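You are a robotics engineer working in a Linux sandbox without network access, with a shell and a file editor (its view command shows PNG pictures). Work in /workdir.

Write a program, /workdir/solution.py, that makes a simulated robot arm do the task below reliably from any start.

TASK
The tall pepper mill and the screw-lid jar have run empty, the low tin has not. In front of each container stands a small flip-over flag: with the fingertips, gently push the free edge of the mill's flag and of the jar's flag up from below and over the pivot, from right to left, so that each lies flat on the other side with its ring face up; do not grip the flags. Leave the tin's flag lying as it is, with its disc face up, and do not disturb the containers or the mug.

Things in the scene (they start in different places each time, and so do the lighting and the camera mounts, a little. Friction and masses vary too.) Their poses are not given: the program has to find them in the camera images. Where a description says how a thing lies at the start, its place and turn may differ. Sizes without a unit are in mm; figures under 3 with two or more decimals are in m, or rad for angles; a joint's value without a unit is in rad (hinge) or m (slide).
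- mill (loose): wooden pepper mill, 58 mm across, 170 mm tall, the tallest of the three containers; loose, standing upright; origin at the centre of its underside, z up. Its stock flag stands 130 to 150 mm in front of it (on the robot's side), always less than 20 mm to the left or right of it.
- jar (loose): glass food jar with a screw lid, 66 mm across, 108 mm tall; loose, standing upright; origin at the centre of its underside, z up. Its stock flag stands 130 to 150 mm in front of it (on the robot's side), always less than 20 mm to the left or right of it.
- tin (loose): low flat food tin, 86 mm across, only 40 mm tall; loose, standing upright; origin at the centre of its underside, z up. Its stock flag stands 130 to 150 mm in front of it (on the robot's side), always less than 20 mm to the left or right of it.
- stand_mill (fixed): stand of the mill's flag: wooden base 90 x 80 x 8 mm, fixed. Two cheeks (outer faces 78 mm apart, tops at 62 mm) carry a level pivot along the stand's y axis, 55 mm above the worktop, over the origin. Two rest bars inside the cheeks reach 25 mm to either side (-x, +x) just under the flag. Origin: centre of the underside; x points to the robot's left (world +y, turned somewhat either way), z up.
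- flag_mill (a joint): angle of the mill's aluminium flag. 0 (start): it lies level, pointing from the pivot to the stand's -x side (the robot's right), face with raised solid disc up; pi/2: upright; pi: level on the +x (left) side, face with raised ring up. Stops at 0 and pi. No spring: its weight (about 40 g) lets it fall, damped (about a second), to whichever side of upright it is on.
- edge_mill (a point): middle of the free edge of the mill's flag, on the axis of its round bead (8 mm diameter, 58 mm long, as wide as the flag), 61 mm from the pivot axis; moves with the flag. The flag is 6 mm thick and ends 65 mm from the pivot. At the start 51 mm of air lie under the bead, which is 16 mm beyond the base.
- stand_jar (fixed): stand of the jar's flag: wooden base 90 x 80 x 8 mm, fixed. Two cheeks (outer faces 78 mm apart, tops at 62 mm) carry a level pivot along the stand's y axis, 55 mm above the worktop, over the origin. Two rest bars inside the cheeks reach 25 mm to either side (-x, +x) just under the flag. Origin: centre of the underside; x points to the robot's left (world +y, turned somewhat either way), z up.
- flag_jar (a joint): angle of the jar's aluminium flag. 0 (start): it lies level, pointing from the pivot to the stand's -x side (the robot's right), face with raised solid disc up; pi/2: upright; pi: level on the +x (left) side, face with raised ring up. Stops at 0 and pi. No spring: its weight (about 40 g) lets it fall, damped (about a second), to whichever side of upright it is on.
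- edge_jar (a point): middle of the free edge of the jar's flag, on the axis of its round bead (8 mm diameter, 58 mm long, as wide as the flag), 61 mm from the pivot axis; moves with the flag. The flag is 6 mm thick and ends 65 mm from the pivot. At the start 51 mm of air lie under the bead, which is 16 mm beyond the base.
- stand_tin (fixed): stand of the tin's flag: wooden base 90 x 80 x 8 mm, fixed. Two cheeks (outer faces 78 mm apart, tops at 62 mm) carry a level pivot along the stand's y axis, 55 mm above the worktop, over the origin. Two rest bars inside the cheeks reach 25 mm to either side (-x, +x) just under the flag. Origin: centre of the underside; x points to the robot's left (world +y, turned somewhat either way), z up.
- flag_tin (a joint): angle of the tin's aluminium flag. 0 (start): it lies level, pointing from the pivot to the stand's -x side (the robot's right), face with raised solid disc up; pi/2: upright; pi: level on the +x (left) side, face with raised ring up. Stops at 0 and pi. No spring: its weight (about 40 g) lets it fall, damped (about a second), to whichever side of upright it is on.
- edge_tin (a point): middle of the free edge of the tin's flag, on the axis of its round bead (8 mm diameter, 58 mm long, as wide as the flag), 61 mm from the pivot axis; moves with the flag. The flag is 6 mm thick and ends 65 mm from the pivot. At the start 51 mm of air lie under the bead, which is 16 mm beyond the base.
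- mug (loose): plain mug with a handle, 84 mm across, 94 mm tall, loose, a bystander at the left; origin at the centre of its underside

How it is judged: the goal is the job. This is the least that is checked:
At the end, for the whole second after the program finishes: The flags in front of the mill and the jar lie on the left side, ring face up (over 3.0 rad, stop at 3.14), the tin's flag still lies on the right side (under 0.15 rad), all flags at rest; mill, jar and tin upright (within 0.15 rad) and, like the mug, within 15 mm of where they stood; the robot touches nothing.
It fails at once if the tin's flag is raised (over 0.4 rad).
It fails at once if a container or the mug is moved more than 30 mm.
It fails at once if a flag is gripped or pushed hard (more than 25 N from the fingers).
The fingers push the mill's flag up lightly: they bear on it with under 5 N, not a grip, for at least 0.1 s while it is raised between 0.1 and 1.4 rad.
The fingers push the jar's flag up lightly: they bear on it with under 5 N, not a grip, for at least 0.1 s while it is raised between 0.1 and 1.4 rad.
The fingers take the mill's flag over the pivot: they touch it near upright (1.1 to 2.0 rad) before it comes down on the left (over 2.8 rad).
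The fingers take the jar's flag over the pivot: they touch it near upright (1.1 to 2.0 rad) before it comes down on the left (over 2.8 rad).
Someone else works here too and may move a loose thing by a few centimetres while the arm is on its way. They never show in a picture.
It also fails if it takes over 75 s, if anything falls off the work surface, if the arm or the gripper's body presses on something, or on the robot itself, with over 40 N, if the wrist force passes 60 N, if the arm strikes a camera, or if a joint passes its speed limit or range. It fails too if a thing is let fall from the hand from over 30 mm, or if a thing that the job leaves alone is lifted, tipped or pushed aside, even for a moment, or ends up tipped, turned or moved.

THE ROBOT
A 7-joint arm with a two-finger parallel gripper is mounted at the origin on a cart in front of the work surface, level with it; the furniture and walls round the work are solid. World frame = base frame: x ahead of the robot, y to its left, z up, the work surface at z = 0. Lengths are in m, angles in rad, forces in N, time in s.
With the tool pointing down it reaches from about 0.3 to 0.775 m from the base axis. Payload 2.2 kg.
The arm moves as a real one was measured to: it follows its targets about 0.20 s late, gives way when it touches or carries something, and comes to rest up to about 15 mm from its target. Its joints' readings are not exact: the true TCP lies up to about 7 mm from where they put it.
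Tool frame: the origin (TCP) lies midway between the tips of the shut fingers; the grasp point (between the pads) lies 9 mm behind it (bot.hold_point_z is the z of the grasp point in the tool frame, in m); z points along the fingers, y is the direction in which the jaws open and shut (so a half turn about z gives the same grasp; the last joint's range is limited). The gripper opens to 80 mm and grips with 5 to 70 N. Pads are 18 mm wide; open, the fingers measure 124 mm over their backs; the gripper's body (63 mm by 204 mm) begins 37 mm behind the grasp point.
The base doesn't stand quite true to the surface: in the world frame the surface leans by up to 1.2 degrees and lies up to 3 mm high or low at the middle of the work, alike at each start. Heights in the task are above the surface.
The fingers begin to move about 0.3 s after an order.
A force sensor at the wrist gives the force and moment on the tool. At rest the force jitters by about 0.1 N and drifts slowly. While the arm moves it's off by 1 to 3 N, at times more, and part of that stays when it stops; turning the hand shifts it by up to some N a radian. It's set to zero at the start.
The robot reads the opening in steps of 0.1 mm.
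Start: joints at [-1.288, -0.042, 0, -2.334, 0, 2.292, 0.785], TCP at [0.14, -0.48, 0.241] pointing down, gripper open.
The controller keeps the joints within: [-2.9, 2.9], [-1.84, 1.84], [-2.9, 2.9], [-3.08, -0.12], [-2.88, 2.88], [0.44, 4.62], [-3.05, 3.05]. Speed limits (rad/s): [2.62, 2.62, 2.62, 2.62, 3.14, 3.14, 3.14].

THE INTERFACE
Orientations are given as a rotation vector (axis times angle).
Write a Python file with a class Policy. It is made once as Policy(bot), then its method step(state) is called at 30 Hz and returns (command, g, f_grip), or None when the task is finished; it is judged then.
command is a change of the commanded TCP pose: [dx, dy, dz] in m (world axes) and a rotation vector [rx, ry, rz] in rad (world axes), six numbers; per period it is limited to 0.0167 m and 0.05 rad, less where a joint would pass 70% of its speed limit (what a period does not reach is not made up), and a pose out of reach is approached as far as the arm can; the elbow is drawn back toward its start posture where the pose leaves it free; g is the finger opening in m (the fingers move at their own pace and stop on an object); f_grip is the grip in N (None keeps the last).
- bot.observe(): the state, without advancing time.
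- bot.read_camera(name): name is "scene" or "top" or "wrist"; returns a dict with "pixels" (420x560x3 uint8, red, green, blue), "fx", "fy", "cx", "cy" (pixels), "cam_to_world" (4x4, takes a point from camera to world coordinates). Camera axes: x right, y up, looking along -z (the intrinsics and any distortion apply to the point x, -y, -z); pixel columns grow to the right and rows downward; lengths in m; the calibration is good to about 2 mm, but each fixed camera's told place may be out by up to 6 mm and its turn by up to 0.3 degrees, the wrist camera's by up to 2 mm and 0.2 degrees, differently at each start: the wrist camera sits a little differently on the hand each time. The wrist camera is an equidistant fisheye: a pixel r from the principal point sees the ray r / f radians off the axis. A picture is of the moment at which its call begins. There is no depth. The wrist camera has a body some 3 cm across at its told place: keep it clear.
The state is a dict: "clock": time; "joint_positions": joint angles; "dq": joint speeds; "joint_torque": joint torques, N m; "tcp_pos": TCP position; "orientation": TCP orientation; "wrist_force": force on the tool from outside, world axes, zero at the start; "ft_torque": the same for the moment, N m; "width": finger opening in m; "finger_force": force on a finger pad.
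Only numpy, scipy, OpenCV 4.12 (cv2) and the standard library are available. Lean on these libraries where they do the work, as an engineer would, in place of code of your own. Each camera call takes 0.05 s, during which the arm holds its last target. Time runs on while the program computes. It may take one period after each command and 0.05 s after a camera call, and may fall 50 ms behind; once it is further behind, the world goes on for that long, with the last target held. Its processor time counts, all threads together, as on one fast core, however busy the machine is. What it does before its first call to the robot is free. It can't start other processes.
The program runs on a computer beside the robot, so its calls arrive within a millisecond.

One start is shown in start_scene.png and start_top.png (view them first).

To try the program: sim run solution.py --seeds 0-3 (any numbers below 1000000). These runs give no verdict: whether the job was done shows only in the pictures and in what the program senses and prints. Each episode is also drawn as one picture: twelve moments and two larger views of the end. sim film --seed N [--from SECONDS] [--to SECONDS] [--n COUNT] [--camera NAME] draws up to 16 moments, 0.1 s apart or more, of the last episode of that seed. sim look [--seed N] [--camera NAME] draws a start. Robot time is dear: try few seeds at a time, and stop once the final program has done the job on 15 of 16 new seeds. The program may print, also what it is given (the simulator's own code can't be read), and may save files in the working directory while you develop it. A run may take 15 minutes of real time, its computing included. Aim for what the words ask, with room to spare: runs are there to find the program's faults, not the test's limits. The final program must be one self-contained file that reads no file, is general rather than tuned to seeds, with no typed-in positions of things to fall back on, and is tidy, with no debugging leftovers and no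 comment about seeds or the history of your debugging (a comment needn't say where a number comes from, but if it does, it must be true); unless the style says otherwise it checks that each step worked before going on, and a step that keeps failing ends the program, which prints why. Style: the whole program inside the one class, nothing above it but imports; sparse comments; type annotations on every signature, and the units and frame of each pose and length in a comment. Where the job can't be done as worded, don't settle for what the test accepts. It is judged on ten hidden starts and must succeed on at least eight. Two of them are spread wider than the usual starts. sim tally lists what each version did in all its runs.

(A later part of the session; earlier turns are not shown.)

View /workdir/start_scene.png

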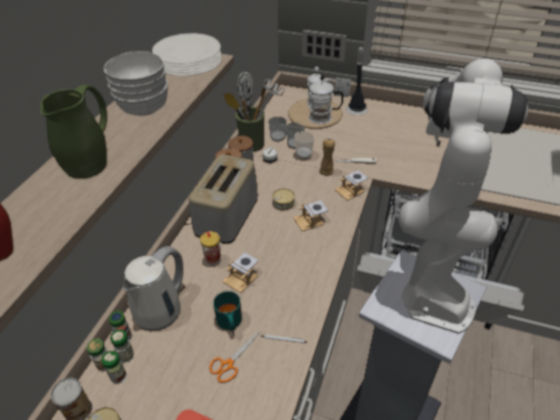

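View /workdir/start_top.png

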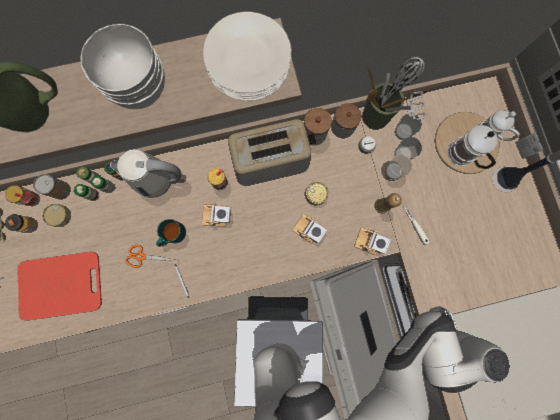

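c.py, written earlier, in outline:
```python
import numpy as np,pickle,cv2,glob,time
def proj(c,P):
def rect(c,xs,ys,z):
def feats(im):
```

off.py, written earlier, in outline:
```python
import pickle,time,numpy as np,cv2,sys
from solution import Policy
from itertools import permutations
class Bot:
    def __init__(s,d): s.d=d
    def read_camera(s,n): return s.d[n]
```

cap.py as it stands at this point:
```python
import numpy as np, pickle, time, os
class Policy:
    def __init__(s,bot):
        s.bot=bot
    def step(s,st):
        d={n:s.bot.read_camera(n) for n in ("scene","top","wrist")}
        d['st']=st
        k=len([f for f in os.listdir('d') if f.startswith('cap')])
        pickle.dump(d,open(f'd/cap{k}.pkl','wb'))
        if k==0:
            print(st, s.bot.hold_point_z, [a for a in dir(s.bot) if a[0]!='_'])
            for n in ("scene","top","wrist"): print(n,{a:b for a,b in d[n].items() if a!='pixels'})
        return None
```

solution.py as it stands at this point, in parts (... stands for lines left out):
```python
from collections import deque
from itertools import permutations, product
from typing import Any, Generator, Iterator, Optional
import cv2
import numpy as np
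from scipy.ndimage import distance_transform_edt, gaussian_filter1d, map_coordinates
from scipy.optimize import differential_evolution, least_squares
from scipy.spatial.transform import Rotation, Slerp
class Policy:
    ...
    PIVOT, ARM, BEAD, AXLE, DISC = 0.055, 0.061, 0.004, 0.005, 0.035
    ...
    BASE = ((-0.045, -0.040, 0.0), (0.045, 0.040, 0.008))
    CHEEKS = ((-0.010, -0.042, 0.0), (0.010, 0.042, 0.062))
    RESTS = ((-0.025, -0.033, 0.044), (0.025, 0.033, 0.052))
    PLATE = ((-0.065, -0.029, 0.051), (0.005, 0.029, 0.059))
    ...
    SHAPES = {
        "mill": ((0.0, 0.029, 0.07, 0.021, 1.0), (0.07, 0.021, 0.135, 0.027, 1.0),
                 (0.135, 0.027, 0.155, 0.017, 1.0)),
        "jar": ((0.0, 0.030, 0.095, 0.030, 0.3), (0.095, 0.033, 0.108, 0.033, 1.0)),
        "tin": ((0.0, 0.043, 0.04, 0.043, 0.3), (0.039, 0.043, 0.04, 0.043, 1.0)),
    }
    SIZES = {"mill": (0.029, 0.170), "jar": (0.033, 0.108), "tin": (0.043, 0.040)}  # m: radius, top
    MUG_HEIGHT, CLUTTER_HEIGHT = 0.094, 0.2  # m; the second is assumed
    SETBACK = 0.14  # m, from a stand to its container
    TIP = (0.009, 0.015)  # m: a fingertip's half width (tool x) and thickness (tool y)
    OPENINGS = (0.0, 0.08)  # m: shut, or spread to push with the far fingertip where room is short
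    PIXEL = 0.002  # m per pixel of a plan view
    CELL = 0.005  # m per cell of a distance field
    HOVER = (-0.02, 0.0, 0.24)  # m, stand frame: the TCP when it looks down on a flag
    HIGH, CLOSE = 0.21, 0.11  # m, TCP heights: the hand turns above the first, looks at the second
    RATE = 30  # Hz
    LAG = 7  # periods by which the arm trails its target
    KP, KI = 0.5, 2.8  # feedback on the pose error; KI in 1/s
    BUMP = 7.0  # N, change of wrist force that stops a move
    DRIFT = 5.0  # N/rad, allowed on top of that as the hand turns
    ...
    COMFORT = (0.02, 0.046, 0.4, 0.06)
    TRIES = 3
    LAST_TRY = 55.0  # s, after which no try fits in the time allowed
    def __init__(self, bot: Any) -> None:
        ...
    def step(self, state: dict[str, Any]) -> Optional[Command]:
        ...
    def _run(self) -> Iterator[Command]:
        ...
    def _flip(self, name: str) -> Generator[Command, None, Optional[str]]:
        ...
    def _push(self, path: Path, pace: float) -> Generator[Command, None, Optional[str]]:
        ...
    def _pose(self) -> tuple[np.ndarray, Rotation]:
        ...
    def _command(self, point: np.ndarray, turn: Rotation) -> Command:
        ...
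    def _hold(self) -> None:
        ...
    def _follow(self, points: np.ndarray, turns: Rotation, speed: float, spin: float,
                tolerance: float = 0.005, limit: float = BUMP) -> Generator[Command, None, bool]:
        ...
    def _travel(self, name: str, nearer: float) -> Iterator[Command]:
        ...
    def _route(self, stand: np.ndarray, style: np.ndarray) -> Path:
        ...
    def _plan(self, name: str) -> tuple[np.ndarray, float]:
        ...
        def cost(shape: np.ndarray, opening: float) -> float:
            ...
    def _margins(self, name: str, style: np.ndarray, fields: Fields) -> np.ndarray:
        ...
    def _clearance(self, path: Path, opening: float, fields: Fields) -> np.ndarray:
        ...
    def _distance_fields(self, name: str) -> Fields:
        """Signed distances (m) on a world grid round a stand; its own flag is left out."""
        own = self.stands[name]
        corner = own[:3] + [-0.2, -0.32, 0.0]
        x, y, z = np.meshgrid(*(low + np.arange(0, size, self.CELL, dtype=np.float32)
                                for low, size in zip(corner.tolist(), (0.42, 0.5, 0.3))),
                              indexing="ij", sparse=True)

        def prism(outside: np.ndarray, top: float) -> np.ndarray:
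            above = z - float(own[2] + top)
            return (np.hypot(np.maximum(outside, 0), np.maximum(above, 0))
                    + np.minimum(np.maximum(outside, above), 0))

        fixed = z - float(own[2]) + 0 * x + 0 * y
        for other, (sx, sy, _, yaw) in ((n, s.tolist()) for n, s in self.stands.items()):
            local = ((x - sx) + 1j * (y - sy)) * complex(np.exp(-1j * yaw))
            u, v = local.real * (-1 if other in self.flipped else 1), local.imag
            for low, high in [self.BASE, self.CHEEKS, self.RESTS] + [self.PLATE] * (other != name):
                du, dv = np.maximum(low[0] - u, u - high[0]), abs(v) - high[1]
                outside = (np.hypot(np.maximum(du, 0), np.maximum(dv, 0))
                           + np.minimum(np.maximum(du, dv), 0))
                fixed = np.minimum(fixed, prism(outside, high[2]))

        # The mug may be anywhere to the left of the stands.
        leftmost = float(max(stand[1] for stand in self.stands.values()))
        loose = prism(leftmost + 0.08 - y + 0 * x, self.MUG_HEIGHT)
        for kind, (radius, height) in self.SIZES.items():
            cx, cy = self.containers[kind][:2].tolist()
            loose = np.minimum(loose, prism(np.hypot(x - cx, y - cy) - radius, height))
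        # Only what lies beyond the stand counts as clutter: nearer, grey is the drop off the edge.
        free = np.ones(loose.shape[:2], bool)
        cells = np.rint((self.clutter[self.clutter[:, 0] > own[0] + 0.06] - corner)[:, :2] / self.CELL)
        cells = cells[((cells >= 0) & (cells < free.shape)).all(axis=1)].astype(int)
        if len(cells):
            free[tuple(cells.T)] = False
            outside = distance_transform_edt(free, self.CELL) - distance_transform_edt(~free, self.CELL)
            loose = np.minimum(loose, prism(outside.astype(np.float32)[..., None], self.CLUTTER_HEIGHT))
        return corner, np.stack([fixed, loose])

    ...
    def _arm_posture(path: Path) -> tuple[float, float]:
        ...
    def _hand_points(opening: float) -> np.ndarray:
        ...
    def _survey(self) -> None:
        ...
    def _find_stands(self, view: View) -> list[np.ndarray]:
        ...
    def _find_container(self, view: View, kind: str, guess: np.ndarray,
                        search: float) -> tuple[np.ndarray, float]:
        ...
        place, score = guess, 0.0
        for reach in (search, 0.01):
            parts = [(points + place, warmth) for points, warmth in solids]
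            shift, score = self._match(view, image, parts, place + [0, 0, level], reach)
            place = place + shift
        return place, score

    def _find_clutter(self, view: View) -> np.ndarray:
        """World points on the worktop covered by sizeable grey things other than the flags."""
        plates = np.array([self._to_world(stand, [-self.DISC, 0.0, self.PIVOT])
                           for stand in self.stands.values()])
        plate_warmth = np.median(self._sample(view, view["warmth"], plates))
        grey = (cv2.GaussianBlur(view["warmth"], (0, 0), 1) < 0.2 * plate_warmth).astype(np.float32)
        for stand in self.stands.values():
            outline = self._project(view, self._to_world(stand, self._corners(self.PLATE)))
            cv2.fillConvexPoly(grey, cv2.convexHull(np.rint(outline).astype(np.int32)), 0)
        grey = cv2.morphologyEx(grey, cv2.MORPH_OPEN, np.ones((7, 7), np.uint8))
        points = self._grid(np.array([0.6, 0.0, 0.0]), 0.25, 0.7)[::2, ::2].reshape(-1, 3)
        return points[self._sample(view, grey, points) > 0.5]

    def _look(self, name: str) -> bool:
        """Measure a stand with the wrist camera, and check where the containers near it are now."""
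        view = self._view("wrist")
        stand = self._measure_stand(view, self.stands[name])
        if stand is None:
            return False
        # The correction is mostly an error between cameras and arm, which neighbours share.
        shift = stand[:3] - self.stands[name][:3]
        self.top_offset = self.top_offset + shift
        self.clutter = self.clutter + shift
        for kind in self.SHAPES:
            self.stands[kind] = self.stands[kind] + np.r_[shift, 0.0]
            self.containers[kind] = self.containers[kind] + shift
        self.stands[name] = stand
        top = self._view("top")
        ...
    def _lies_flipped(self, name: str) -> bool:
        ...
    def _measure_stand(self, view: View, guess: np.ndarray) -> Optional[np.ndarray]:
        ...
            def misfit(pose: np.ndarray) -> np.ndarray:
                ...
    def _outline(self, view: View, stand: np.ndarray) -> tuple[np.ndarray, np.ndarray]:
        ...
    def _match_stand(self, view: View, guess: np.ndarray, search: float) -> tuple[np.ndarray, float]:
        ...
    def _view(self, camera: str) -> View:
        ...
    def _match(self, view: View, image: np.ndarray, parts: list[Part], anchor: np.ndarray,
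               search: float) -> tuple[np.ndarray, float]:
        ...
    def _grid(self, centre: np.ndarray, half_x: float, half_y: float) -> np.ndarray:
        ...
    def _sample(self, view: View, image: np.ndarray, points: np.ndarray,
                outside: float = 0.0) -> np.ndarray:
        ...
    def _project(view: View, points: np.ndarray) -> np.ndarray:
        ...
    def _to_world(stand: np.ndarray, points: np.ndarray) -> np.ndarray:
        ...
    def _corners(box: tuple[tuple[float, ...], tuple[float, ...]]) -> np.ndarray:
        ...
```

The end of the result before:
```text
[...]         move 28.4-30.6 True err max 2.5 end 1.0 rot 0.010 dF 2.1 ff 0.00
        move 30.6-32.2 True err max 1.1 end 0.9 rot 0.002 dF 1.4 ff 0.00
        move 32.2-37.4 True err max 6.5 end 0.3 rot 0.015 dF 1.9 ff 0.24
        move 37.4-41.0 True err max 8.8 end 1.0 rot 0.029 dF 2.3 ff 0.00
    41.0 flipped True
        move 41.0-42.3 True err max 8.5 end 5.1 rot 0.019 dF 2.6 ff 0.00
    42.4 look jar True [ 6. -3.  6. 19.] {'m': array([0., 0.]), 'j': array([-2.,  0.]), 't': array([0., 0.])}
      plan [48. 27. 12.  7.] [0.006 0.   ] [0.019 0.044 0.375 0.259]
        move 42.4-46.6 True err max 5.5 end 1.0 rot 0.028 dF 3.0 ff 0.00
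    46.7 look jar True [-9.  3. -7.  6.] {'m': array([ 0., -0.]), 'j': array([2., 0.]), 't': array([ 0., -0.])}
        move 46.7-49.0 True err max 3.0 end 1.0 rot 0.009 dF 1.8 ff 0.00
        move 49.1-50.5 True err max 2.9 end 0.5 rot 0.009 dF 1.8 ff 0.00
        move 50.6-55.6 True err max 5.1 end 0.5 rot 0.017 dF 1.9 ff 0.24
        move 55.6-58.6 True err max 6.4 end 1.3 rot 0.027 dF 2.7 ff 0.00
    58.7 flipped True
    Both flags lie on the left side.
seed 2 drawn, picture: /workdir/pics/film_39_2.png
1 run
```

```bash
cd /workdir; md5sum solution.py; sim run solution.py --seeds 1000-1007
```

```text
432c870960fc7ddb4ed246d73fc92929  solution.py
seed 1000: ran (45.38 s, 3.98 s of it while the program computed)
  peaks (forces smoothed over 0.04 s; joint_speed as a share of its limit): {'wrist_N': 0.81, 'joint_speed': 0.31}
  printed:
    Both flags lie on the left side.
seed 1001: ran (43.99 s, 7.27 s of it while the program computed)
  peaks (forces smoothed over 0.04 s; joint_speed as a share of its limit): {'wrist_N': 20.67, 'joint_speed': 0.35}
  printed:
    The jar's flag is not over: the hand was stopped on the way down
    The jar's flag is not over: the hand was stopped near the flag
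    The jar's flag is not over: the hand was stopped on the way down
    Stopped: the jar's flag failed 3 times
seed 1002: ran (44.91 s, 4.04 s of it while the program computed)
  peaks (forces smoothed over 0.04 s; joint_speed as a share of its limit): {'wrist_N': 1.29, 'joint_speed': 0.32}
  printed:
    Both flags lie on the left side.
seed 1003: ran (45.24 s, 3.48 s of it while the program computed)
  peaks (forces smoothed over 0.04 s; joint_speed as a share of its limit): {'wrist_N': 0.76, 'joint_speed': 0.46}
  printed:
    Both flags lie on the left side.
seed 1004: ran (43.73 s, 4.77 s of it while the program computed)
  peaks (forces smoothed over 0.04 s; joint_speed as a share of its limit): {'wrist_N': 3.42, 'joint_speed': 0.27}
  printed:
    Both flags lie on the left side.
seed 1005: ran (45.09 s, 4.96 s of it while the program computed)
  peaks (forces smoothed over 0.04 s; joint_speed as a share of its limit): {'wrist_N': 1.48, 'joint_speed': 0.42}
  printed:
    Both flags lie on the left side.
seed 1006: ran (40.41 s, 3.24 s of it while the program computed)
  peaks (forces smoothed over 0.04 s; joint_speed as a share of its limit): {'wrist_N': 1.15, 'joint_speed': 0.44}
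  printed:
    Both flags lie on the left side.
seed 1007: ran (43.37 s, 4.3 s of it while the program computed)
  peaks (forces smoothed over 0.04 s; joint_speed as a share of its limit): {'wrist_N': 0.86, 'joint_speed': 0.24}
  printed:
    Both flags lie on the left side.
seed 1000 drawn, picture: /workdir/pics/film_47_1000.png
seed 1001 drawn, picture: /workdir/pics/film_47_1001.png
seed 1002 drawn, picture: /workdir/pics/film_47_1002.png
seed 1003 drawn, picture: /workdir/pics/film_47_1003.png
seed 1004 drawn, picture: /workdir/pics/film_47_1004.png
seed 1005 drawn, picture: /workdir/pics/film_47_1005.png
seed 1006 drawn, picture: /workdir/pics/film_47_1006.png
seed 1007 drawn, picture: /workdir/pics/film_47_1007.png
8 run
```

View /workdir/pics/film_47_1001.png

```bash
cd /workdir; sim film --seed 1001 --from 6 --to 14 --n 12 --camera scene;  sim film --seed 1001 --from 6 --to 28 --n 16 --camera wrist
```

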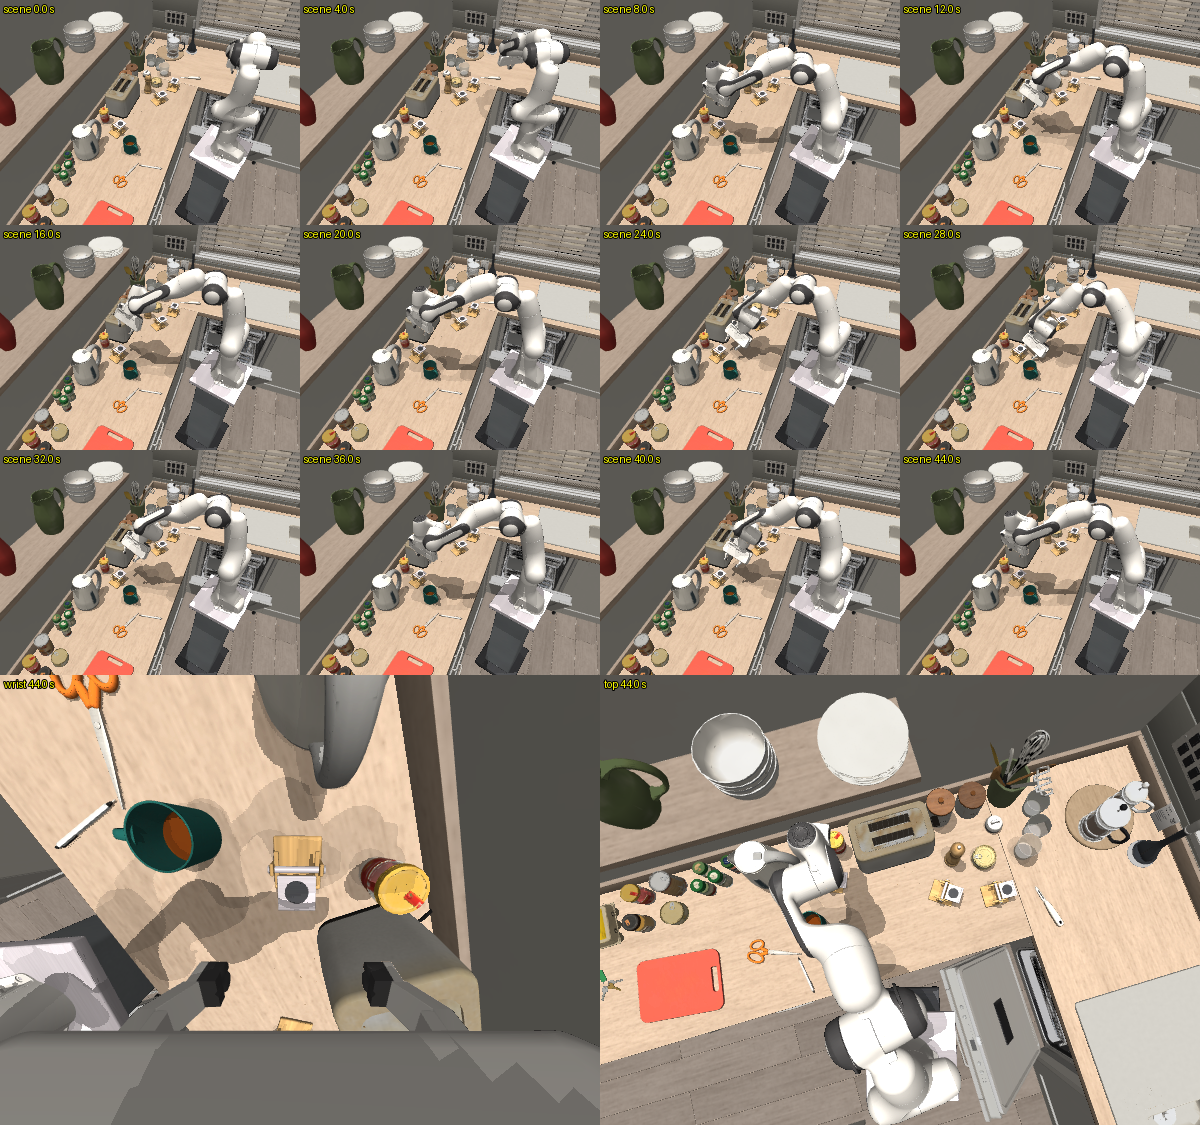

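```text
picture: /workdir/pics/part_3_1001.png
picture: /workdir/pics/part_4_1001.png
```

```bash
cd /workdir; python3 - <<'E'
s=open('solution.py').read()
def rep(a,b):
    global s
    assert s.count(a)==1,a
    s=s.replace(a,b)
def between(a,b,new):
    global s
    i=s.index(a);j=s.index(b,i);s=s[:i]+new+s[j:]
between("    def _find_clutter","    def _look",'''    def _find_clutter(self, view: View) -> np.ndarray:
        """World points on the worktop that lie under or behind sizeable grey things."""
        plates = np.array([self._to_world(stand, [-0.058, 0.0, self.PIVOT])
                           for stand in self.stands.values()])
        log = np.log(cv2.GaussianBlur(view["pixels"], (0, 0), 1).astype(np.float32) + 4)
        warmth, green = cv2.GaussianBlur(view["warmth"], (0, 0), 1), log[..., 1] - log[..., 0]
        plate_warmth, plate_green = (np.median(self._sample(view, image, plates))
                                     for image in (view["warmth"], green))
        grey = ((warmth < 0.2 * plate_warmth) & (green < plate_green + 0.2)).astype(np.float32)
        for stand in self.stands.values():
            outline = self._project(view, self._to_world(stand, self._corners(self.PLATE)))
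            cv2.fillConvexPoly(grey, cv2.convexHull(np.rint(outline).astype(np.int32)), 0)
        grey = cv2.morphologyEx(grey, cv2.MORPH_OPEN, np.ones((7, 7), np.uint8))
        points = self._grid(np.array([0.6, 0.0, 0.0]), 0.25, 0.7)[::2, ::2]
        _, labels, stats, _ = cv2.connectedComponentsWithStats(
            (self._sample(view, grey, points) > 0.5).astype(np.uint8))
        # Specks are cutlery lying flat; what reaches the near border is the drop off the edge.
        solid = stats[:, cv2.CC_STAT_AREA] * (2 * self.PIXEL) ** 2 > 0.0016
        solid &= stats[:, cv2.CC_STAT_TOP] > 0
        solid[0] = False
        return points[np.logical_or.accumulate(solid[labels], axis=0)]

''')
rep("        # Only what lies beyond the stand counts as clutter: nearer, grey is the drop off the edge.\n","")
rep("(self.clutter[self.clutter[:, 0] > own[0] + 0.06] - corner)","(self.clutter - corner)")
open('solution.py','w').write(s)
E
sim run cap.py --seeds 1001 | tail -1; sim run cap.py --seeds 1004 | tail -1;  sim run cap.py --seeds 100-125 | tail -1
python3 - <<'E'
import sys;sys.path.insert(0,'/workdir')
from c import *
d=pickle.load(open('/workdir/d/cap0.pkl','rb'))
for z in np.arange(.13,.25,.01):
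    a,b=[cv2.GaussianBlur(rect(d[n],np.arange(.71,.80,.002),np.arange(-.06,.1,.002),z).mean(-1),(0,0),2) for n in('top','scene')]
    print(round(z,2),round(np.corrcoef(a.ravel(),b.ravel())[0,1],2),end=' | ')
E
cat > off2.py <<'E'
from off import *
from multiprocessing import Pool
def job(k):
    p=Policy(Bot(pickle.load(open(f'd/cap{k}.pkl','rb'))));o=[]
    def tr(fr,ev,arg):
        if ev=='return' and fr.f_code.co_name=='_survey' and 'rival' in fr.f_locals: L=fr.f_locals;o.append('%d:%.1f/%.1f'%(k,L['best'],L['best']-L['rival']))
    sys.setprofile(tr);p._survey();sys.setprofile(None)
    H=np.zeros((70,145));c=np.rint((p.clutter[:,:2]-[.95,.72])*-100).astype(int);H[tuple(c.T)]=150
    H=cv2.resize(H.astype('u1'),None,fx=2,fy=2,interpolation=0);H=cv2.cvtColor(H,8)
    for D,col in((p.stands,(0,0,255)),(p.containers,(0,255,0))):
        for s in D.values(): cv2.circle(H,(int((.72-s[1])*200),int((.95-s[0])*200)),7,col)
    H[-1]=255;cv2.putText(H,str(k),(5,130),0,.5,(255,255,255));return (p.stands,p.containers,p.clutter),H,o[0]
R=Pool(4).map(job,range(56));pickle.dump([r[0] for r in R],open('d/lay.pkl','wb'));print(*[r[2] for r in R])
ims=[r[1] for r in R]+[R[0][1]*0]*4
cv2.imwrite('d/w.png',np.vstack([np.hstack(ims[i:i+6]) for i in range(0,60,6)]))
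E
OMP_NUM_THREADS=1 python3 off2.py; sed -i 's/range(28)/range(56)/' plan.py;  OMP_NUM_THREADS=1 python3 plan.py | cut -c1-165 > /tmp/pl; awk '$1>=28 || /no room/' /tmp/pl; grep -E '^(14|17|18|23|13|12| 4) ' /tmp/pl
```

View /workdir/d/w.png

```text
1 run
1 run
26 run
0.13 -0.02 | 0.14 0.05 | 0.15 0.14 | 0.16 0.35 | 0.17 0.61 | 0.18 0.81 | 0.19 0.92 | 0.2 0.94 | 0.21 0.87 | 0.22 0.7 | 0.23 0.45 | 0.24 0.21 | 0:5.3/1.0 1:5.3/1.1 2:5.3/1.1 3:5.3/1.0 4:5.1/1.1 5:4.7/1.0 6:5.1/1.3 7:5.2/1.2 8:5.3/1.1 9:5.2/1.3 10:5.1/1.2 11:5.3/1.1 12:5.1/0.9 13:5.3/1.3 14:5.3/1.2 15:4.7/1.2 16:5.2/1.0 17:5.2/1.1 18:5.3/1.2 19:5.2/1.1 20:5.2/0.9 21:4.7/0.8 22:4.8/0.7 23:5.3/1.2 24:4.9/1.0 25:4.9/0.8 26:5.3/1.1 27:5.3/1.2 28:5.0/0.8 29:5.3/1.3 30:5.2/1.1 31:4.8/0.8 32:5.2/0.9 33:5.2/1.1 34:5.2/1.1 35:4.9/1.0 36:5.4/1.1 37:5.2/1.1 38:5.2/1.1 39:5.3/1.2 40:5.1/1.1 41:5.2/1.2 42:5.4/1.2 43:5.2/1.2 44:5.3/1.4 45:5.1/0.9 46:5.3/1.0 47:5.2/1.2 48:5.3/1.2 49:5.3/0.9 50:5.3/1.1 51:5.1/1.1 52:5.2/1.2 53:5.3/1.0 54:5.3/1.2 55:5.2/1.2
28 jar  [0.63 0.27]   -6 style [48. 32. 13.  8.] [0.01 0.08] clr [15.  5.] bend [0.33 0.1 ] cpu 4.7 T 25.2 dq [1.3  0.53 1.08] @23.2 q4 -2.33 -1.61 q5 1.80 q6 2.82 q
28 mill [ 0.58 -0.14]  -20 style [46.  4. -0. -2.] [0.   0.08] clr [15. 52.] bend [0.58 0.19] cpu 4.4 T 17.0 dq [0.61 0.48 0.63] @3.7 q4 -2.24 -1.61 q5 1.00 q6 2.59 
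29 jar  [0.45 0.09]   16 style [27. 11. -8. 15.] [-0.01  0.08] clr [12. 35.] bend [0.66 0.28] cpu 4.7 T 18.5 dq [0.39 0.42 0.6 ] @2.1 q4 -2.54 -2.33 q5 0.57 q6 2.49 
29 mill [ 0.56 -0.24]   -4 style [48. 23. 29. 13.] [0.01 0.  ] clr [15. 45.] bend [0.57 0.12] cpu 2.2 T 18.3 dq [0.99 0.27 0.6 ] @16.3 q4 -2.45 -1.67 q5 1.24 q6 2.60
30 mill [0.41 0.23]   16 style [ 29.  11. -10.   4.] [-0.    0.08] clr [10. 47.] bend [0.65 0.31] cpu 4.6 T 18.6 dq [0.5  0.45 0.61] @5.8 q4 -2.56 -2.33 q5 0.81 q6 2
30 jar  [ 0.5  -0.27]  -16 style [48. 12.  9.  7.] [-0.  0.] clr [19. 48.] bend [0.54 0.12] cpu 1.9 T 17.7 dq [0.82 0.43 0.37] @16.6 q4 -2.46 -1.70 q5 0.89 q6 2.62 q
31 jar  [0.54 0.29]   -6 style [47.  4. -1. -0.] [0.01 0.  ] clr [19. 39.] bend [0.51 0.18] cpu 2.1 T 19.8 dq [1.01 0.42 0.98] @7.0 q4 -2.33 -1.97 q5 1.49 q6 2.62 q7
31 mill [ 0.51 -0.04]   -8 style [44. 35. 20.  5.] [0.01 0.  ] clr [15. 47.] bend [0.58 0.27] cpu 2.6 T 17.9 dq [1.14 0.44 0.85] @16.1 q4 -2.50 -1.97 q5 1.53 q6 2.59
32 mill [0.52 0.01]   18 style [48. 23. 34. 18.] [0.01 0.  ] clr [15. 43.] bend [0.53 0.22] cpu 2.3 T 21.3 dq [1.16 0.28 0.73] @19.2 q4 -2.50 -2.10 q5 1.64 q6 2.65 q
32 jar  [ 0.46 -0.3 ]  -26 style [48. 13.  5.  3.] [0.01 0.  ] clr [19. 49.] bend [0.56 0.16] cpu 1.7 T 16.4 dq [0.82 0.48 0.48] @15.4 q4 -2.26 -1.86 q5 0.90 q6 2.61
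33 no room for the hand at the jar's flag
33 mill [0.44 0.04]  -14 style [45. 40. 20. 29.] [0.01 0.  ] clr [15. 42.] bend [0.51 0.34] cpu 2.6 T 21.0 dq [1.13 0.25 0.66] @18.7 q4 -2.74 -2.33 q5 1.95 q6 2.65 q
34 jar  [ 0.45 -0.08]   16 style [48. 19. 16.  3.] [0. 0.] clr [15. 47.] bend [0.55 0.2 ] cpu 2.6 T 19.7 dq [0.89 0.49 0.71] @18.3 q4 -2.56 -2.03 q5 0.91 q6 2.62 q7 
34 mill [ 0.53 -0.27]    8 style [47. 16. 27. 12.] [0.01 0.  ] clr [15. 45.] bend [0.6  0.08] cpu 2.5 T 17.1 dq [0.91 0.32 0.52] @15.3 q4 -2.44 -1.49 q5 1.02 q6 2.57
35 jar  [0.48 0.28]   12 style [49. 38. 18.  9.] [-0.  0.] clr [19. 46.] bend [0.51 0.23] cpu 2.8 T 21.5 dq [1.31 0.4  0.97] @19.6 q4 -2.35 -2.15 q5 1.69 q6 2.66 q7 
35 mill [ 0.53 -0.11]   10 style [ 28.  39.  12. -14.] [0.01 0.  ] clr [ 9. 30.] bend [0.79 0.18] cpu 5.5 T 18.1 dq [0.6  0.47 0.8 ] @3.4 q4 -2.17 -1.97 q5 0.87 q6 2
36 jar  [0.42 0.14]   22 style [31. 26. 14. 22.] [-0.  0.] clr [14. 41.] bend [0.51 0.3 ] cpu 4.6 T 20.3 dq [0.86 0.24 0.59] @18.4 q4 -2.62 -2.33 q5 1.24 q6 2.66 q7 
36 mill [ 0.5  -0.35]  -44 style [49. 34. 18. 13.] [0. 0.] clr [19. 45.] bend [0.55 0.18] cpu 3.0 T 19.1 dq [1.07 0.29 0.69] @17.1 q4 -2.52 -1.94 q5 1.45 q6 2.62 q7 
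37 mill [0.48 0.2 ]  -18 style [46. 40.  3. 14.] [0. 0.] clr [15. 44.] bend [0.51 0.27] cpu 2.5 T 20.8 dq [1.33 0.38 0.99] @18.9 q4 -2.62 -2.32 q5 1.84 q6 2.66 q7 -1
37 jar  [ 0.52 -0.07]  -14 style [27. 21. -7. 42.] [0.01 0.08] clr [ 3. 10.] bend [0.73 0.26] cpu 5.0 T 20.6 dq [0.4  0.16 0.61] @0.7 q4 -2.37 -2.27 q5 0.73 q6 2.44 
38 mill [0.54 0.26]  -30 style [ 47.  10. -13. -11.] [0.   0.08] clr [19. 41.] bend [0.52 0.2 ] cpu 5.1 T 20.3 dq [1.24 0.51 1.33] @6.9 q4 -2.54 -2.03 q5 1.80 q6 2.6
38 jar  [ 0.48 -0.11]  -32 style [45. 35. 12. -4.] [0. 0.] clr [15. 48.] bend [0.52 0.29] cpu 1.6 T 17.9 dq [1.28 0.55 1.15] @16.2 q4 -2.54 -2.04 q5 1.61 q6 2.65 q7 
39 mill [0.51 0.19]    0 style [49. 39. 19. 12.] [0.01 0.  ] clr [19. 45.] bend [0.49 0.24] cpu 2.6 T 21.1 dq [1.4  0.39 1.02] @19.1 q4 -2.45 -2.20 q5 1.80 q6 2.68 q
39 jar  [ 0.57 -0.09]  -46 style [49.  0. -3. -2.] [0. 0.] clr [19. 32.] bend [0.51 0.2 ] cpu 2.2 T 16.0 dq [0.97 0.51 1.  ] @3.1 q4 -2.36 -2.04 q5 1.55 q6 2.63 q7 -
40 mill [0.51 0.33]  -20 style [ 48.  14. -12.  -5.] [0.01 0.08] clr [19. 45.] bend [0.53 0.19] cpu 5.1 T 20.5 dq [1.21 0.51 1.25] @7.2 q4 -2.53 -2.02 q5 1.77 q6 2.6
40 jar  [ 0.51 -0.08]  -10 style [47. 20.  5. -8.] [0.01 0.  ] clr [15. 43.] bend [0.56 0.21] cpu 2.9 T 17.4 dq [0.84 0.55 0.89] @16.0 q4 -2.36 -2.02 q5 1.03 q6 2.60
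41 mill [ 0.46 -0.05]  -28 style [49. 40. 19.  8.] [0.01 0.  ] clr [19. 39.] bend [0.5  0.32] cpu 2.4 T 19.8 dq [1.42 0.49 1.11] @17.8 q4 -2.71 -2.33 q5 1.95 q6 2.69
41 jar  [ 0.55 -0.27]   20 style [41.  8. 31. 17.] [0.01 0.  ] clr [15. 35.] bend [0.58 0.06] cpu 5.7 T 17.3 dq [0.9  0.31 1.29] @0.6 q4 -2.49 -1.33 q5 1.03 q6 2.60 
42 jar  [0.51 0.31]   20 style [48. 34. 15. 12.] [0.01 0.  ] clr [18. 35.] bend [0.54 0.19] cpu 2.6 T 21.6 dq [1.09 0.32 0.72] @19.6 q4 -2.33 -2.01 q5 1.44 q6 2.63 q
42 mill [ 0.57 -0.24]    8 style [47. 12. 35. 19.] [0.01 0.  ] clr [15. 37.] bend [0.5  0.09] cpu 1.9 T 19.8 dq [1.08 0.34 0.66] @17.7 q4 -2.17 -1.53 q5 1.31 q6 2.68
43 mill [0.49 0.04]   -4 style [48. 31.  6.  6.] [0.01 0.08] clr [19. 48.] bend [0.57 0.29] cpu 3.6 T 19.5 dq [0.95 0.48 0.69] @17.9 q4 -2.62 -2.33 q5 1.28 q6 2.59 q
43 jar  [ 0.44 -0.2 ]   22 style [49. 10. 16.  9.] [0. 0.] clr [19. 47.] bend [0.54 0.11] cpu 2.0 T 16.5 dq [0.83 0.54 1.04] @0.6 q4 -2.47 -1.65 q5 0.71 q6 2.63 q7 -
44 jar  [0.53 0.21]  -18 style [47. 40.  1.  1.] [0.01 0.  ] clr [18. 41.] bend [0.52 0.23] cpu 2.8 T 20.7 dq [1.3  0.46 1.13] @18.9 q4 -2.48 -2.14 q5 1.75 q6 2.65 q
44 mill [ 0.49 -0.15]  -10 style [47. 34. 17.  3.] [0.01 0.  ] clr [15. 48.] bend [0.68 0.22] cpu 2.8 T 18.0 dq [0.91 0.46 0.66] @16.3 q4 -2.42 -2.12 q5 1.23 q6 2.49
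45 mill [ 0.47 -0.13]  -36 style [48. 38. 12. 11.] [0. 0.] clr [20. 48.] bend [0.56 0.29] cpu 2.7 T 19.3 dq [1.17 0.43 0.85] @17.5 q4 -2.54 -2.33 q5 1.62 q6 2.61 q7 
45 jar  [ 0.53 -0.35]   18 style [29.  4. 25.  9.] [0.01 0.  ] clr [15. 48.] bend [0.58 0.04] cpu 5.5 T 16.3 dq [0.92 0.38 1.4 ] @0.6 q4 -2.38 -1.22 q5 0.79 q6 2.60 
46 mill [0.5  0.22]   14 style [49. 36. 25.  9.] [0.01 0.  ] clr [15. 40.] bend [0.5  0.24] cpu 2.0 T 21.3 dq [1.39 0.4  1.03] @19.3 q4 -2.42 -2.19 q5 1.79 q6 2.68 q
46 jar  [ 0.51 -0.27]  -34 style [47. 26. 10.  9.] [0. 0.] clr [20. 45.] bend [0.54 0.19] cpu 2.9 T 18.2 dq [0.97 0.36 0.59] @16.6 q4 -2.21 -1.99 q5 1.21 q6 2.62 q7 
47 jar  [0.55 0.29]    4 style [49.  5. -1. -0.] [0.   0.08] clr [19. 49.] bend [0.55 0.17] cpu 4.3 T 20.1 dq [0.87 0.44 0.84] @6.9 q4 -2.33 -1.91 q5 1.35 q6 2.59 q7
47 mill [ 0.51 -0.01]  -20 style [49. 40. 13. 11.] [0. 0.] clr [18. 47.] bend [0.59 0.28] cpu 1.8 T 18.0 dq [1.16 0.44 0.83] @16.1 q4 -2.49 -1.91 q5 1.62 q6 2.58 q7 
48 mill [0.56 0.32]  -14 style [ 32.   4.  -6. -12.] [0.01 0.08] clr [15. 35.] bend [0.5  0.15] cpu 4.0 T 20.1 dq [1.12 0.41 1.29] @7.1 q4 -2.35 -1.83 q5 1.32 q6 2.6
48 jar  [0.46 0.08]   22 style [48. 23. 17.  9.] [0. 0.] clr [19. 46.] bend [0.52 0.23] cpu 3.1 T 17.1 dq [0.98 0.44 1.01] @0.7 q4 -2.55 -1.84 q5 1.15 q6 2.64 q7 -2.
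49 mill [0.54 0.27]    0 style [49. 39.  9.  0.] [0.01 0.  ] clr [15. 30.] bend [0.54 0.18] cpu 1.7 T 21.3 dq [1.2  0.42 1.01] @19.5 q4 -2.33 -1.98 q5 1.62 q6 2.63 q
49 jar  [ 0.56 -0.23]  -30 style [48. 16.  6.  5.] [0. 0.] clr [18. 46.] bend [0.55 0.16] cpu 2.5 T 17.7 dq [0.85 0.38 0.52] @16.5 q4 -2.08 -1.86 q5 1.13 q6 2.61 q7 
50 mill [0.53 0.21]   -4 style [45. 40. 17. 22.] [0.01 0.  ] clr [15. 39.] bend [0.47 0.21] cpu 2.6 T 21.6 dq [1.29 0.35 0.84] @19.4 q4 -2.41 -2.10 q5 1.84 q6 2.70 q
50 jar  [ 0.48 -0.25]  -32 style [47. 24.  9.  7.] [0. 0.] clr [20. 46.] bend [0.53 0.21] cpu 2.9 T 17.8 dq [1.01 0.43 0.65] @16.3 q4 -2.31 -2.08 q5 1.19 q6 2.64 q7 
51 mill [0.53 0.21]  -14 style [45. 40.  6. 13.] [0.01 0.  ] clr [15. 40.] bend [0.51 0.22] cpu 1.8 T 20.9 dq [1.28 0.35 0.94] @19.0 q4 -2.44 -2.13 q5 1.75 q6 2.67 q
51 jar  [ 0.55 -0.31]   -6 style [47. 10. 14.  9.] [0. 0.] clr [20. 55.] bend [0.56 0.06] cpu 3.3 T 17.9 dq [0.74 0.4  0.55] @16.7 q4 -2.13 -1.31 q5 0.82 q6 2.60 q7 
52 jar  [ 0.48 -0.01]   38 style [47. 17. 25. 14.] [0.01 0.  ] clr [15. 45.] bend [0.62 0.16] cpu 1.5 T 20.9 dq [0.81 0.4  0.7 ] @19.2 q4 -2.49 -1.86 q5 1.04 q6 2.55
52 mill [ 0.49 -0.39]   16 style [30.  7. 28. 15.] [0.01 0.  ] clr [15. 48.] bend [0.67 0.04] cpu 5.8 T 17.6 dq [0.79 0.34 0.4 ] @15.9 q4 -2.36 -1.23 q5 0.85 q6 2.51
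53 mill [ 0.49 -0.04]   32 style [48. 14. 22. 10.] [0.01 0.  ] clr [15. 45.] bend [0.54 0.15] cpu 1.7 T 20.4 dq [0.91 0.43 0.7 ] @18.9 q4 -2.49 -1.84 q5 0.99 q6 2.63
53 jar  [ 0.57 -0.26]  -34 style [48.  1.  6.  4.] [0. 0.] clr [19. 49.] bend [0.56 0.15] cpu 1.6 T 16.1 dq [0.65 0.59 0.71] @0.7 q4 -2.33 -1.82 q5 1.13 q6 2.60 q7 -
54 mill [0.6  0.24]   -4 style [48. 10. -0.  0.] [0.01 0.08] clr [19. 35.] bend [0.55 0.15] cpu 5.8 T 20.0 dq [0.93 0.42 0.88] @6.8 q4 -2.33 -1.82 q5 1.38 q6 2.60 q7
54 jar  [ 0.52 -0.06]   26 style [48. 12.  8.  5.] [0.01 0.  ] clr [18. 41.] bend [0.59 0.1 ] cpu 2.1 T 16.4 dq [0.76 0.57 0.88] @0.9 q4 -2.32 -1.60 q5 0.64 q6 2.57 
55 jar  [0.43 0.25]    6 style [48. 34.  5.  3.] [-0.  0.] clr [19. 50.] bend [0.53 0.29] cpu 3.3 T 20.6 dq [1.17 0.49 0.96] @18.9 q4 -2.51 -2.33 q5 1.53 q6 2.64 q7 
55 mill [ 0.52 -0.2 ]   24 style [49.  9. 21.  8.] [0.01 0.  ] clr [18. 38.] bend [0.55 0.06] cpu 2.7 T 17.9 dq [0.93 0.5  0.71] @16.5 q4 -2.36 -1.36 q5 0.78 q6 2.62
 4 jar  [ 0.43 -0.15]    6 style [49. 16. 12.  5.] [0. 0.] clr [15. 48.] bend [0.52 0.19] cpu 1.4 T 19.2 dq [0.86 0.5  0.74] @18.0 q4 -2.55 -1.98 q5 0.81 q6 2.64 q7 
 4 mill [ 0.53 -0.35]   26 style [26.  3. 28. 16.] [0.01 0.  ] clr [15. 38.] bend [0.67 0.03] cpu 3.7 T 16.6 dq [0.78 0.35 0.72] @0.6 q4 -2.43 -1.15 q5 0.81 q6 2.51 
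12 mill [ 0.5 -0.1]    0 style [40. 16.  9. -6.] [0.01 0.  ] clr [15. 35.] bend [0.48 0.21] cpu 1.4 T 18.7 dq [0.96 0.51 0.94] @17.5 q4 -2.44 -2.09 q5 0.92 q6 2.69 q
12 jar  [ 0.59 -0.25]   12 style [45. 11. 17. 13.] [0.01 0.08] clr [15. 47.] bend [0.59 0.06] cpu 3.4 T 16.1 dq [0.77 0.38 0.64] @0.5 q4 -2.29 -1.33 q5 0.73 q6 2.58 
13 mill [0.54 0.26]   16 style [36. 10.  1.  9.] [0.01 0.08] clr [15. 38.] bend [0.55 0.18] cpu 4.6 T 19.6 dq [0.72 0.32 0.58] @6.5 q4 -2.33 -1.98 q5 0.98 q6 2.61 q7
13 jar  [0.49 0.01]  -12 style [48. 31.  8.  6.] [0. 0.] clr [18. 49.] bend [0.54 0.27] cpu 2.2 T 17.0 dq [1.06 0.49 0.78] @15.4 q4 -2.49 -1.98 q5 1.36 q6 2.62 q7 -1
14 mill [0.55 0.21]   10 style [31. 37. 29. 39.] [0.01 0.08] clr [9. 6.] bend [0.41 0.2 ] cpu 3.5 T 26.6 dq [1.3  0.31 0.75] @23.5 q4 -2.41 -2.03 q5 2.08 q6 2.76 q7 
14 jar  [0.48 0.06]   -2 style [48. 33. 16.  9.] [0.01 0.  ] clr [19. 46.] bend [0.52 0.29] cpu 2.3 T 16.8 dq [1.17 0.46 0.85] @15.0 q4 -2.57 -2.03 q5 1.50 q6 2.65 q
17 mill [0.57 0.24]   12 style [49. 27.  8.  7.] [0.01 0.08] clr [18. 30.] bend [0.53 0.17] cpu 4.6 T 20.5 dq [1.07 0.38 0.72] @18.9 q4 -2.33 -1.91 q5 1.29 q6 2.63 q
17 jar  [ 0.62 -0.28]   -8 style [46.  3.  5.  5.] [0.   0.08] clr [19. 49.] bend [0.62 0.06] cpu 4.8 T 17.6 dq [0.41 0.43 0.27] @16.4 q4 -1.97 -1.33 q5 0.73 q6 2.55
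18 mill [0.56 0.3 ]    6 style [26. 21. -3. -2.] [-0.01  0.08] clr [15. 21.] bend [0.62 0.15] cpu 4.7 T 21.0 dq [0.8  0.21 0.85] @6.9 q4 -2.33 -1.85 q5 0.84 q6 2.57 
18 jar  [0.47 0.08]   10 style [48. 27. 14.  9.] [0. 0.] clr [18. 46.] bend [0.52 0.26] cpu 2.4 T 17.0 dq [1.02 0.45 0.67] @15.3 q4 -2.54 -1.85 q5 1.25 q6 2.65 q7 -1
23 mill [0.57 0.3 ]    4 style [49. 10.  2.  2.] [0.01 0.08] clr [18. 40.] bend [0.5  0.15] cpu 4.6 T 20.3 dq [0.92 0.42 0.84] @7.1 q4 -2.33 -1.83 q5 1.40 q6 2.64 q7
23 jar  [ 0.46 -0.1 ]   -6 style [43. 22. 11. -4.] [0.01 0.  ] clr [15. 44.] bend [0.5  0.25] cpu 2.8 T 17.4 dq [0.99 0.55 0.91] @16.0 q4 -2.55 -1.83 q5 1.10 q6 2.67
```

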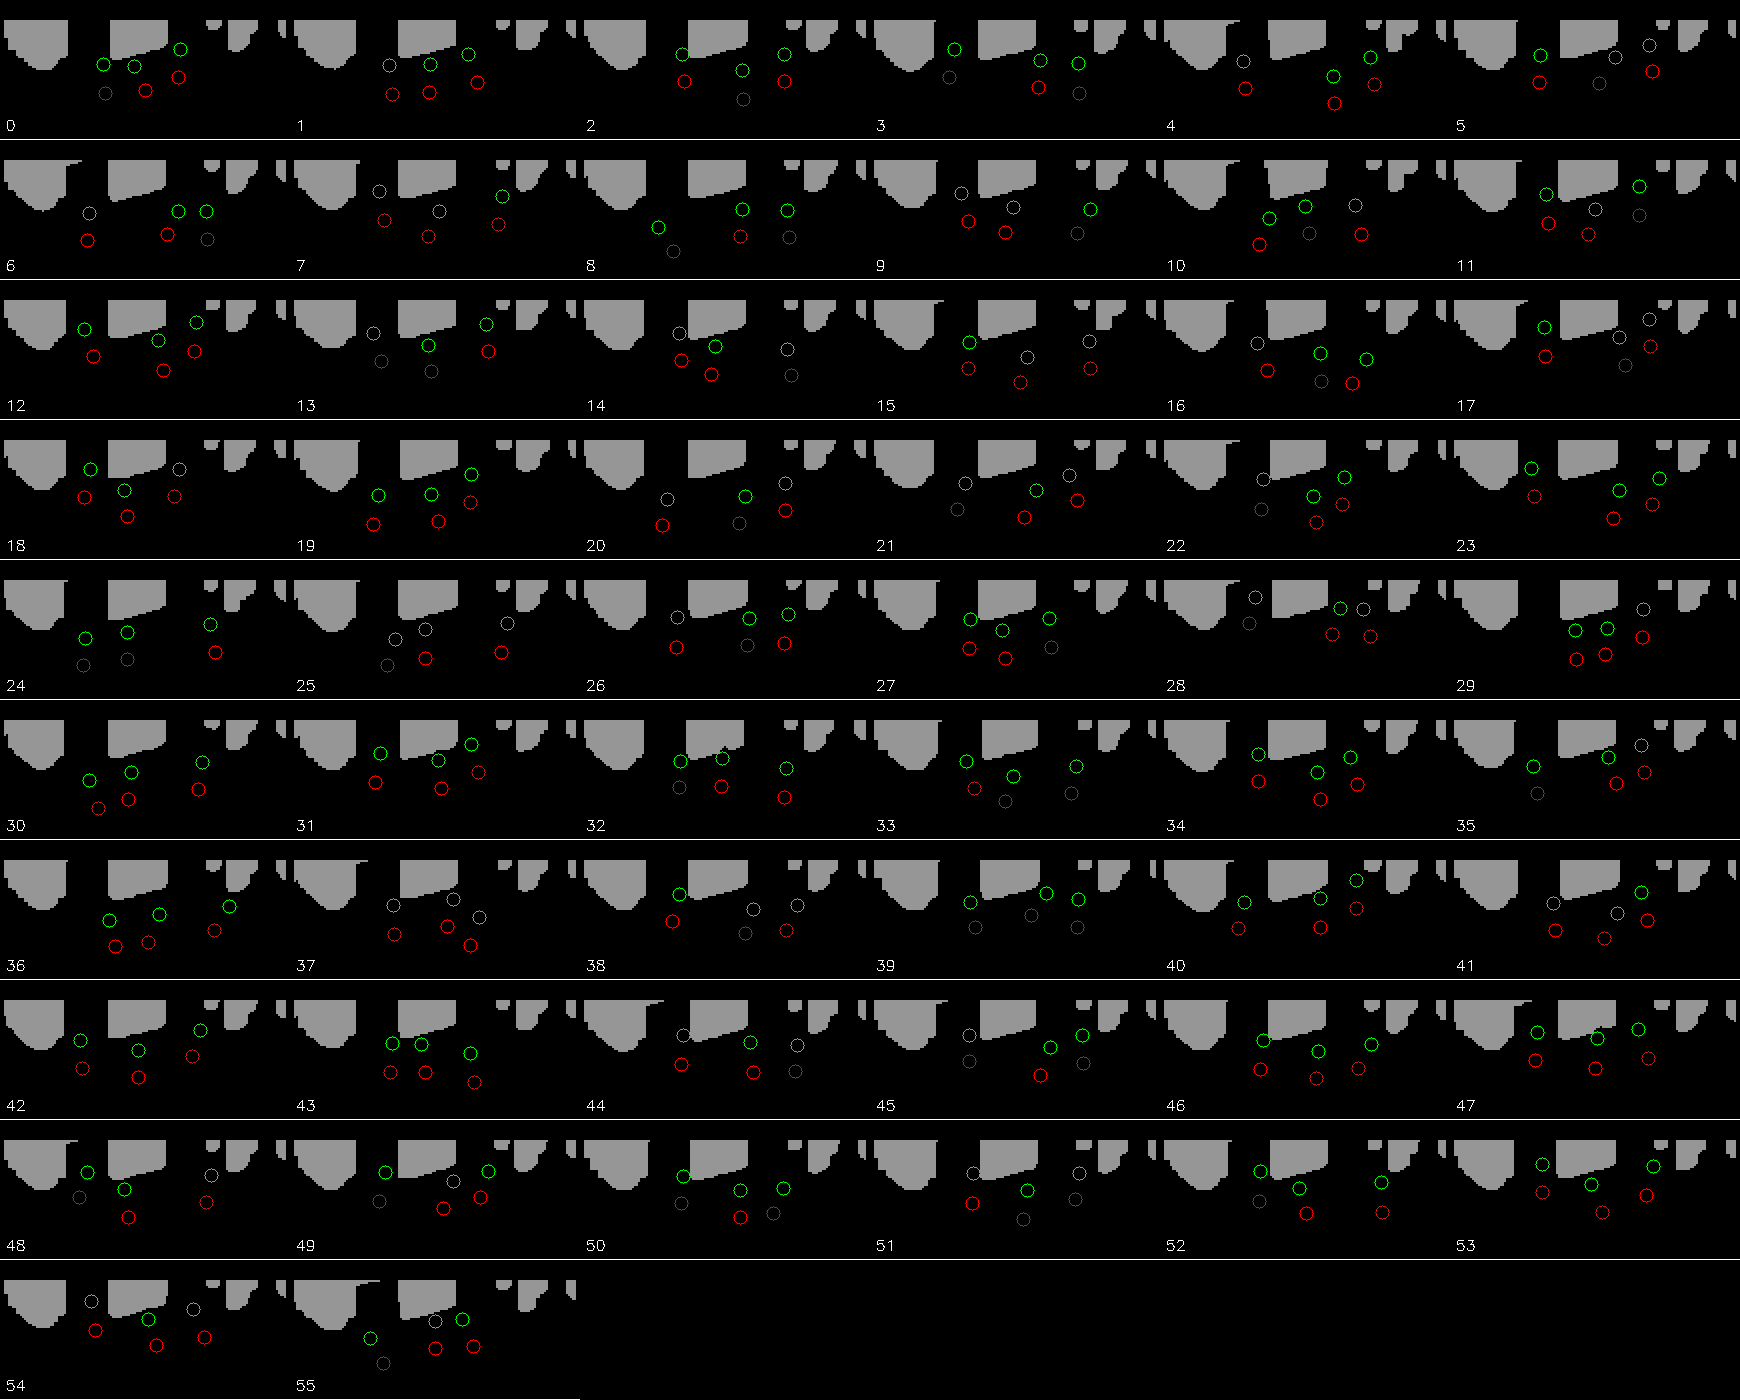

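```bash
cd /workdir; cat > dbg2.py <<'E'
import pickle,numpy as np,sys
from solution import Policy
from scipy.optimize import differential_evolution as de
from multiprocessing import Pool
np.set_printoptions(precision=3,suppress=True,linewidth=200)
def job(a):
    k,n,op,lo=a
    p=Policy(None);p.stands,p.containers,p.clutter=pickle.load(open('d/lay.pkl','rb'))[k]
    p.hands[op]=p._hand_points(op)
    F=p._distance_fields(n)
    def cost(x):
        m=p._margins(n,np.r_[x,op],F);s=np.maximum(1-m/p.COMFORT,0);return (10*s**2+40*s**6).sum()
    r=de(cost,[(lo,.9),(0,.7),(-.5,.9),(-1.3,1.4),(-.012,.016)],popsize=20,maxiter=35,polish=False,rng=1)
    st=np.r_[r.x,op];P,R=p._route(p.stands[n],st);c,D=F
    cl=p.hands[op]@R.as_matrix().transpose(0,2,1)+P[:,None]
    ix=np.ravel_multi_index(np.rint((cl.reshape(-1,3)-c)/p.CELL).astype(int).T,D.shape[1:],mode='clip');o=''
    for d in D.reshape(2,-1)[:,ix].reshape(2,len(P),-1):
        i,j=np.unravel_index(d.argmin(),d.shape);o+=f' | {i} {p.hands[op][j]} {cl[i,j]}'
    return f'{k} op{op} lo{lo} {np.degrees(r.x[:4]).round()} {r.x[4]:.3f} cost {r.fun:.1f} {p._margins(n,st,F)}'+o
print(*Pool(4).map(job,[(k,n,op,lo) for k,n in((14,'mill'),(28,'jar'),(33,'jar'),(37,'jar')) for op,lo in((0.,.45),(.08,.45),(0.,.33),(.08,.33))]),sep='\n')
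for k in(33,37):print(pickle.load(open('d/lay.pkl','rb'))[k][:2])
E
OMP_NUM_THREADS=1 python3 dbg2.py
```

```text
14 op0.0 lo0.45 [26. 23.  5.  6.] 0.009 cost 135.0 [ 0.003 -0.008  0.412  0.196] | 4 [-0.032 -0.102 -0.057] [0.453 0.088 0.053] | 3 [-0.032  0.054 -0.069] [0.611 0.069 0.094]
14 op0.08 lo0.45 [28. 38. 27. 40.] 0.016 cost 35.4 [0.007 0.005 0.24  0.196] | 4 [-0.032  0.066 -0.081] [0.526 0.075 0.063] | 3 [ 0.     0.102 -0.046] [0.586 0.071 0.079]
14 op0.0 lo0.33 [19. 35.  3.  7.] 0.010 cost 76.4 [ 0.007 -0.003  0.379  0.196] | 4 [-0.032 -0.102 -0.046] [0.453 0.093 0.049] | 3 [-0.032  0.054 -0.069] [0.612 0.075 0.098]
14 op0.08 lo0.33 [24. 36. 23. 42.] 0.016 cost 34.1 [0.01  0.005 0.182 0.196] | 4 [-0.009  0.04   0.   ] [0.544 0.142 0.012] | 3 [ 0.     0.102 -0.057] [0.583 0.068 0.09 ]
28 op0.0 lo0.45 [ 28.  21.   9. -74.] 0.016 cost 11.6 [0.01  0.016 0.268 0.104] | 4 [-0.009 -0.015  0.   ] [0.617 0.189 0.009] | 3 [-0.045  0.045 -0.115] [0.646 0.153 0.163]
28 op0.08 lo0.45 [36. 40. 14. 54.] 0.016 cost 27.2 [0.014 0.006 0.26  0.104] | 4 [ 0.009 -0.04  -0.01 ] [0.578 0.28  0.063] | 2 [ 0.032  0.102 -0.046] [0.654 0.133 0.126]
28 op0.0 lo0.33 [ 27.  24.   9. -74.] 0.016 cost 11.8 [0.01  0.016 0.258 0.104] | 4 [-0.009 -0.015  0.   ] [0.617 0.188 0.009] | 3 [-0.045  0.045 -0.115] [0.646 0.153 0.163]
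28 op0.08 lo0.33 [44. 39. 20. 55.] 0.016 cost 22.6 [0.01  0.011 0.157 0.104] | 4 [ 0.009 -0.04   0.   ] [0.586 0.286 0.064] | 2 [ 0.032  0.102 -0.046] [0.649 0.127 0.117]
33 op0.0 lo0.45 [ 26.  24. -19.  12.] 0.005 cost 145.5 [ 0.005 -0.009  0.749  0.158] | 4 [-0.009  0.015  0.   ] [0.532 0.128 0.005] | 4 [-0.045 -0.045 -0.173] [0.558 0.029 0.161]
33 op0.08 lo0.45 [ 26.   7. -25.  41.] -0.012 cost 15.7 [0.015 0.01  0.749 0.16 ] | 4 [-0.009  0.048  0.   ] [0.529 0.127 0.017] | 4 [ 0.015  0.045 -0.232] [0.655 0.092 0.21 ]
33 op0.0 lo0.33 [ 19.  19. -21.  -1.] 0.015 cost 50.6 [0.01  0.    0.749 0.168] | 4 [-0.009  0.007  0.   ] [0.517 0.122 0.011] | 4 [-0.045 -0.045 -0.173] [0.559 0.037 0.169]
33 op0.08 lo0.33 [ 19.   5. -26.  35.] -0.005 cost 9.4 [0.01  0.017 0.749 0.168] | 4 [-0.009  0.055  0.   ] [0.529 0.12  0.01 ] | 4 [ 0.045  0.045 -0.232] [0.652 0.141 0.213]
37 op0.0 lo0.45 [26. 29. 12. 17.] -0.008 cost 59.8 [0.001 0.006 0.356 0.255] | 4 [-0.032 -0.018 -0.057] [ 0.464 -0.171  0.054] | 4 [-0.032  0.054 -0.046] [ 0.527 -0.208  0.048]
37 op0.08 lo0.45 [26. 29.  7. 40.] -0.007 cost 37.2 [0.007 0.005 0.361 0.26 ] | 4 [-0.032  0.042 -0.057] [ 0.47  -0.168  0.057] | 4 [-0.01   0.102 -0.046] [ 0.524 -0.2    0.044]
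37 op0.0 lo0.33 [22. 23. 13. 16.] -0.007 cost 49.5 [0.001 0.011 0.262 0.26 ] | 4 [-0.032 -0.042 -0.046] [ 0.448 -0.154  0.043] | 4 [-0.032  0.054 -0.046] [ 0.528 -0.206  0.053]
37 op0.08 lo0.33 [ 20.  23. -11.  31.] 0.015 cost 37.5 [0.003 0.01  0.557 0.26 ] | 4 [-0.032  0.03  -0.046] [ 0.452 -0.158  0.057] | 4 [-0.01   0.102 -0.057] [ 0.519 -0.192  0.048]
({'tin': array([ 0.483, -0.289,  0.   ,  1.71 ]), 'mill': array([0.442, 0.042, 0.   , 1.326]), 'jar': array([0.509, 0.197, 0.   , 1.885])}, {'tin': array([ 0.615, -0.313,  0.   ]), 'mill': array([0.567, 0.005, 0.   ]), 'jar': array([0.641, 0.239, 0.   ])})
({'tin': array([ 0.424, -0.181,  0.   ,  1.641]), 'jar': array([ 0.516, -0.068,  0.   ,  1.326]), 'mill': array([0.477, 0.199, 0.   , 1.257])}, {'tin': array([ 0.564, -0.225,  0.   ]), 'jar': array([ 0.65 , -0.096,  0.   ]), 'mill': array([0.623, 0.201, 0.   ])})
```

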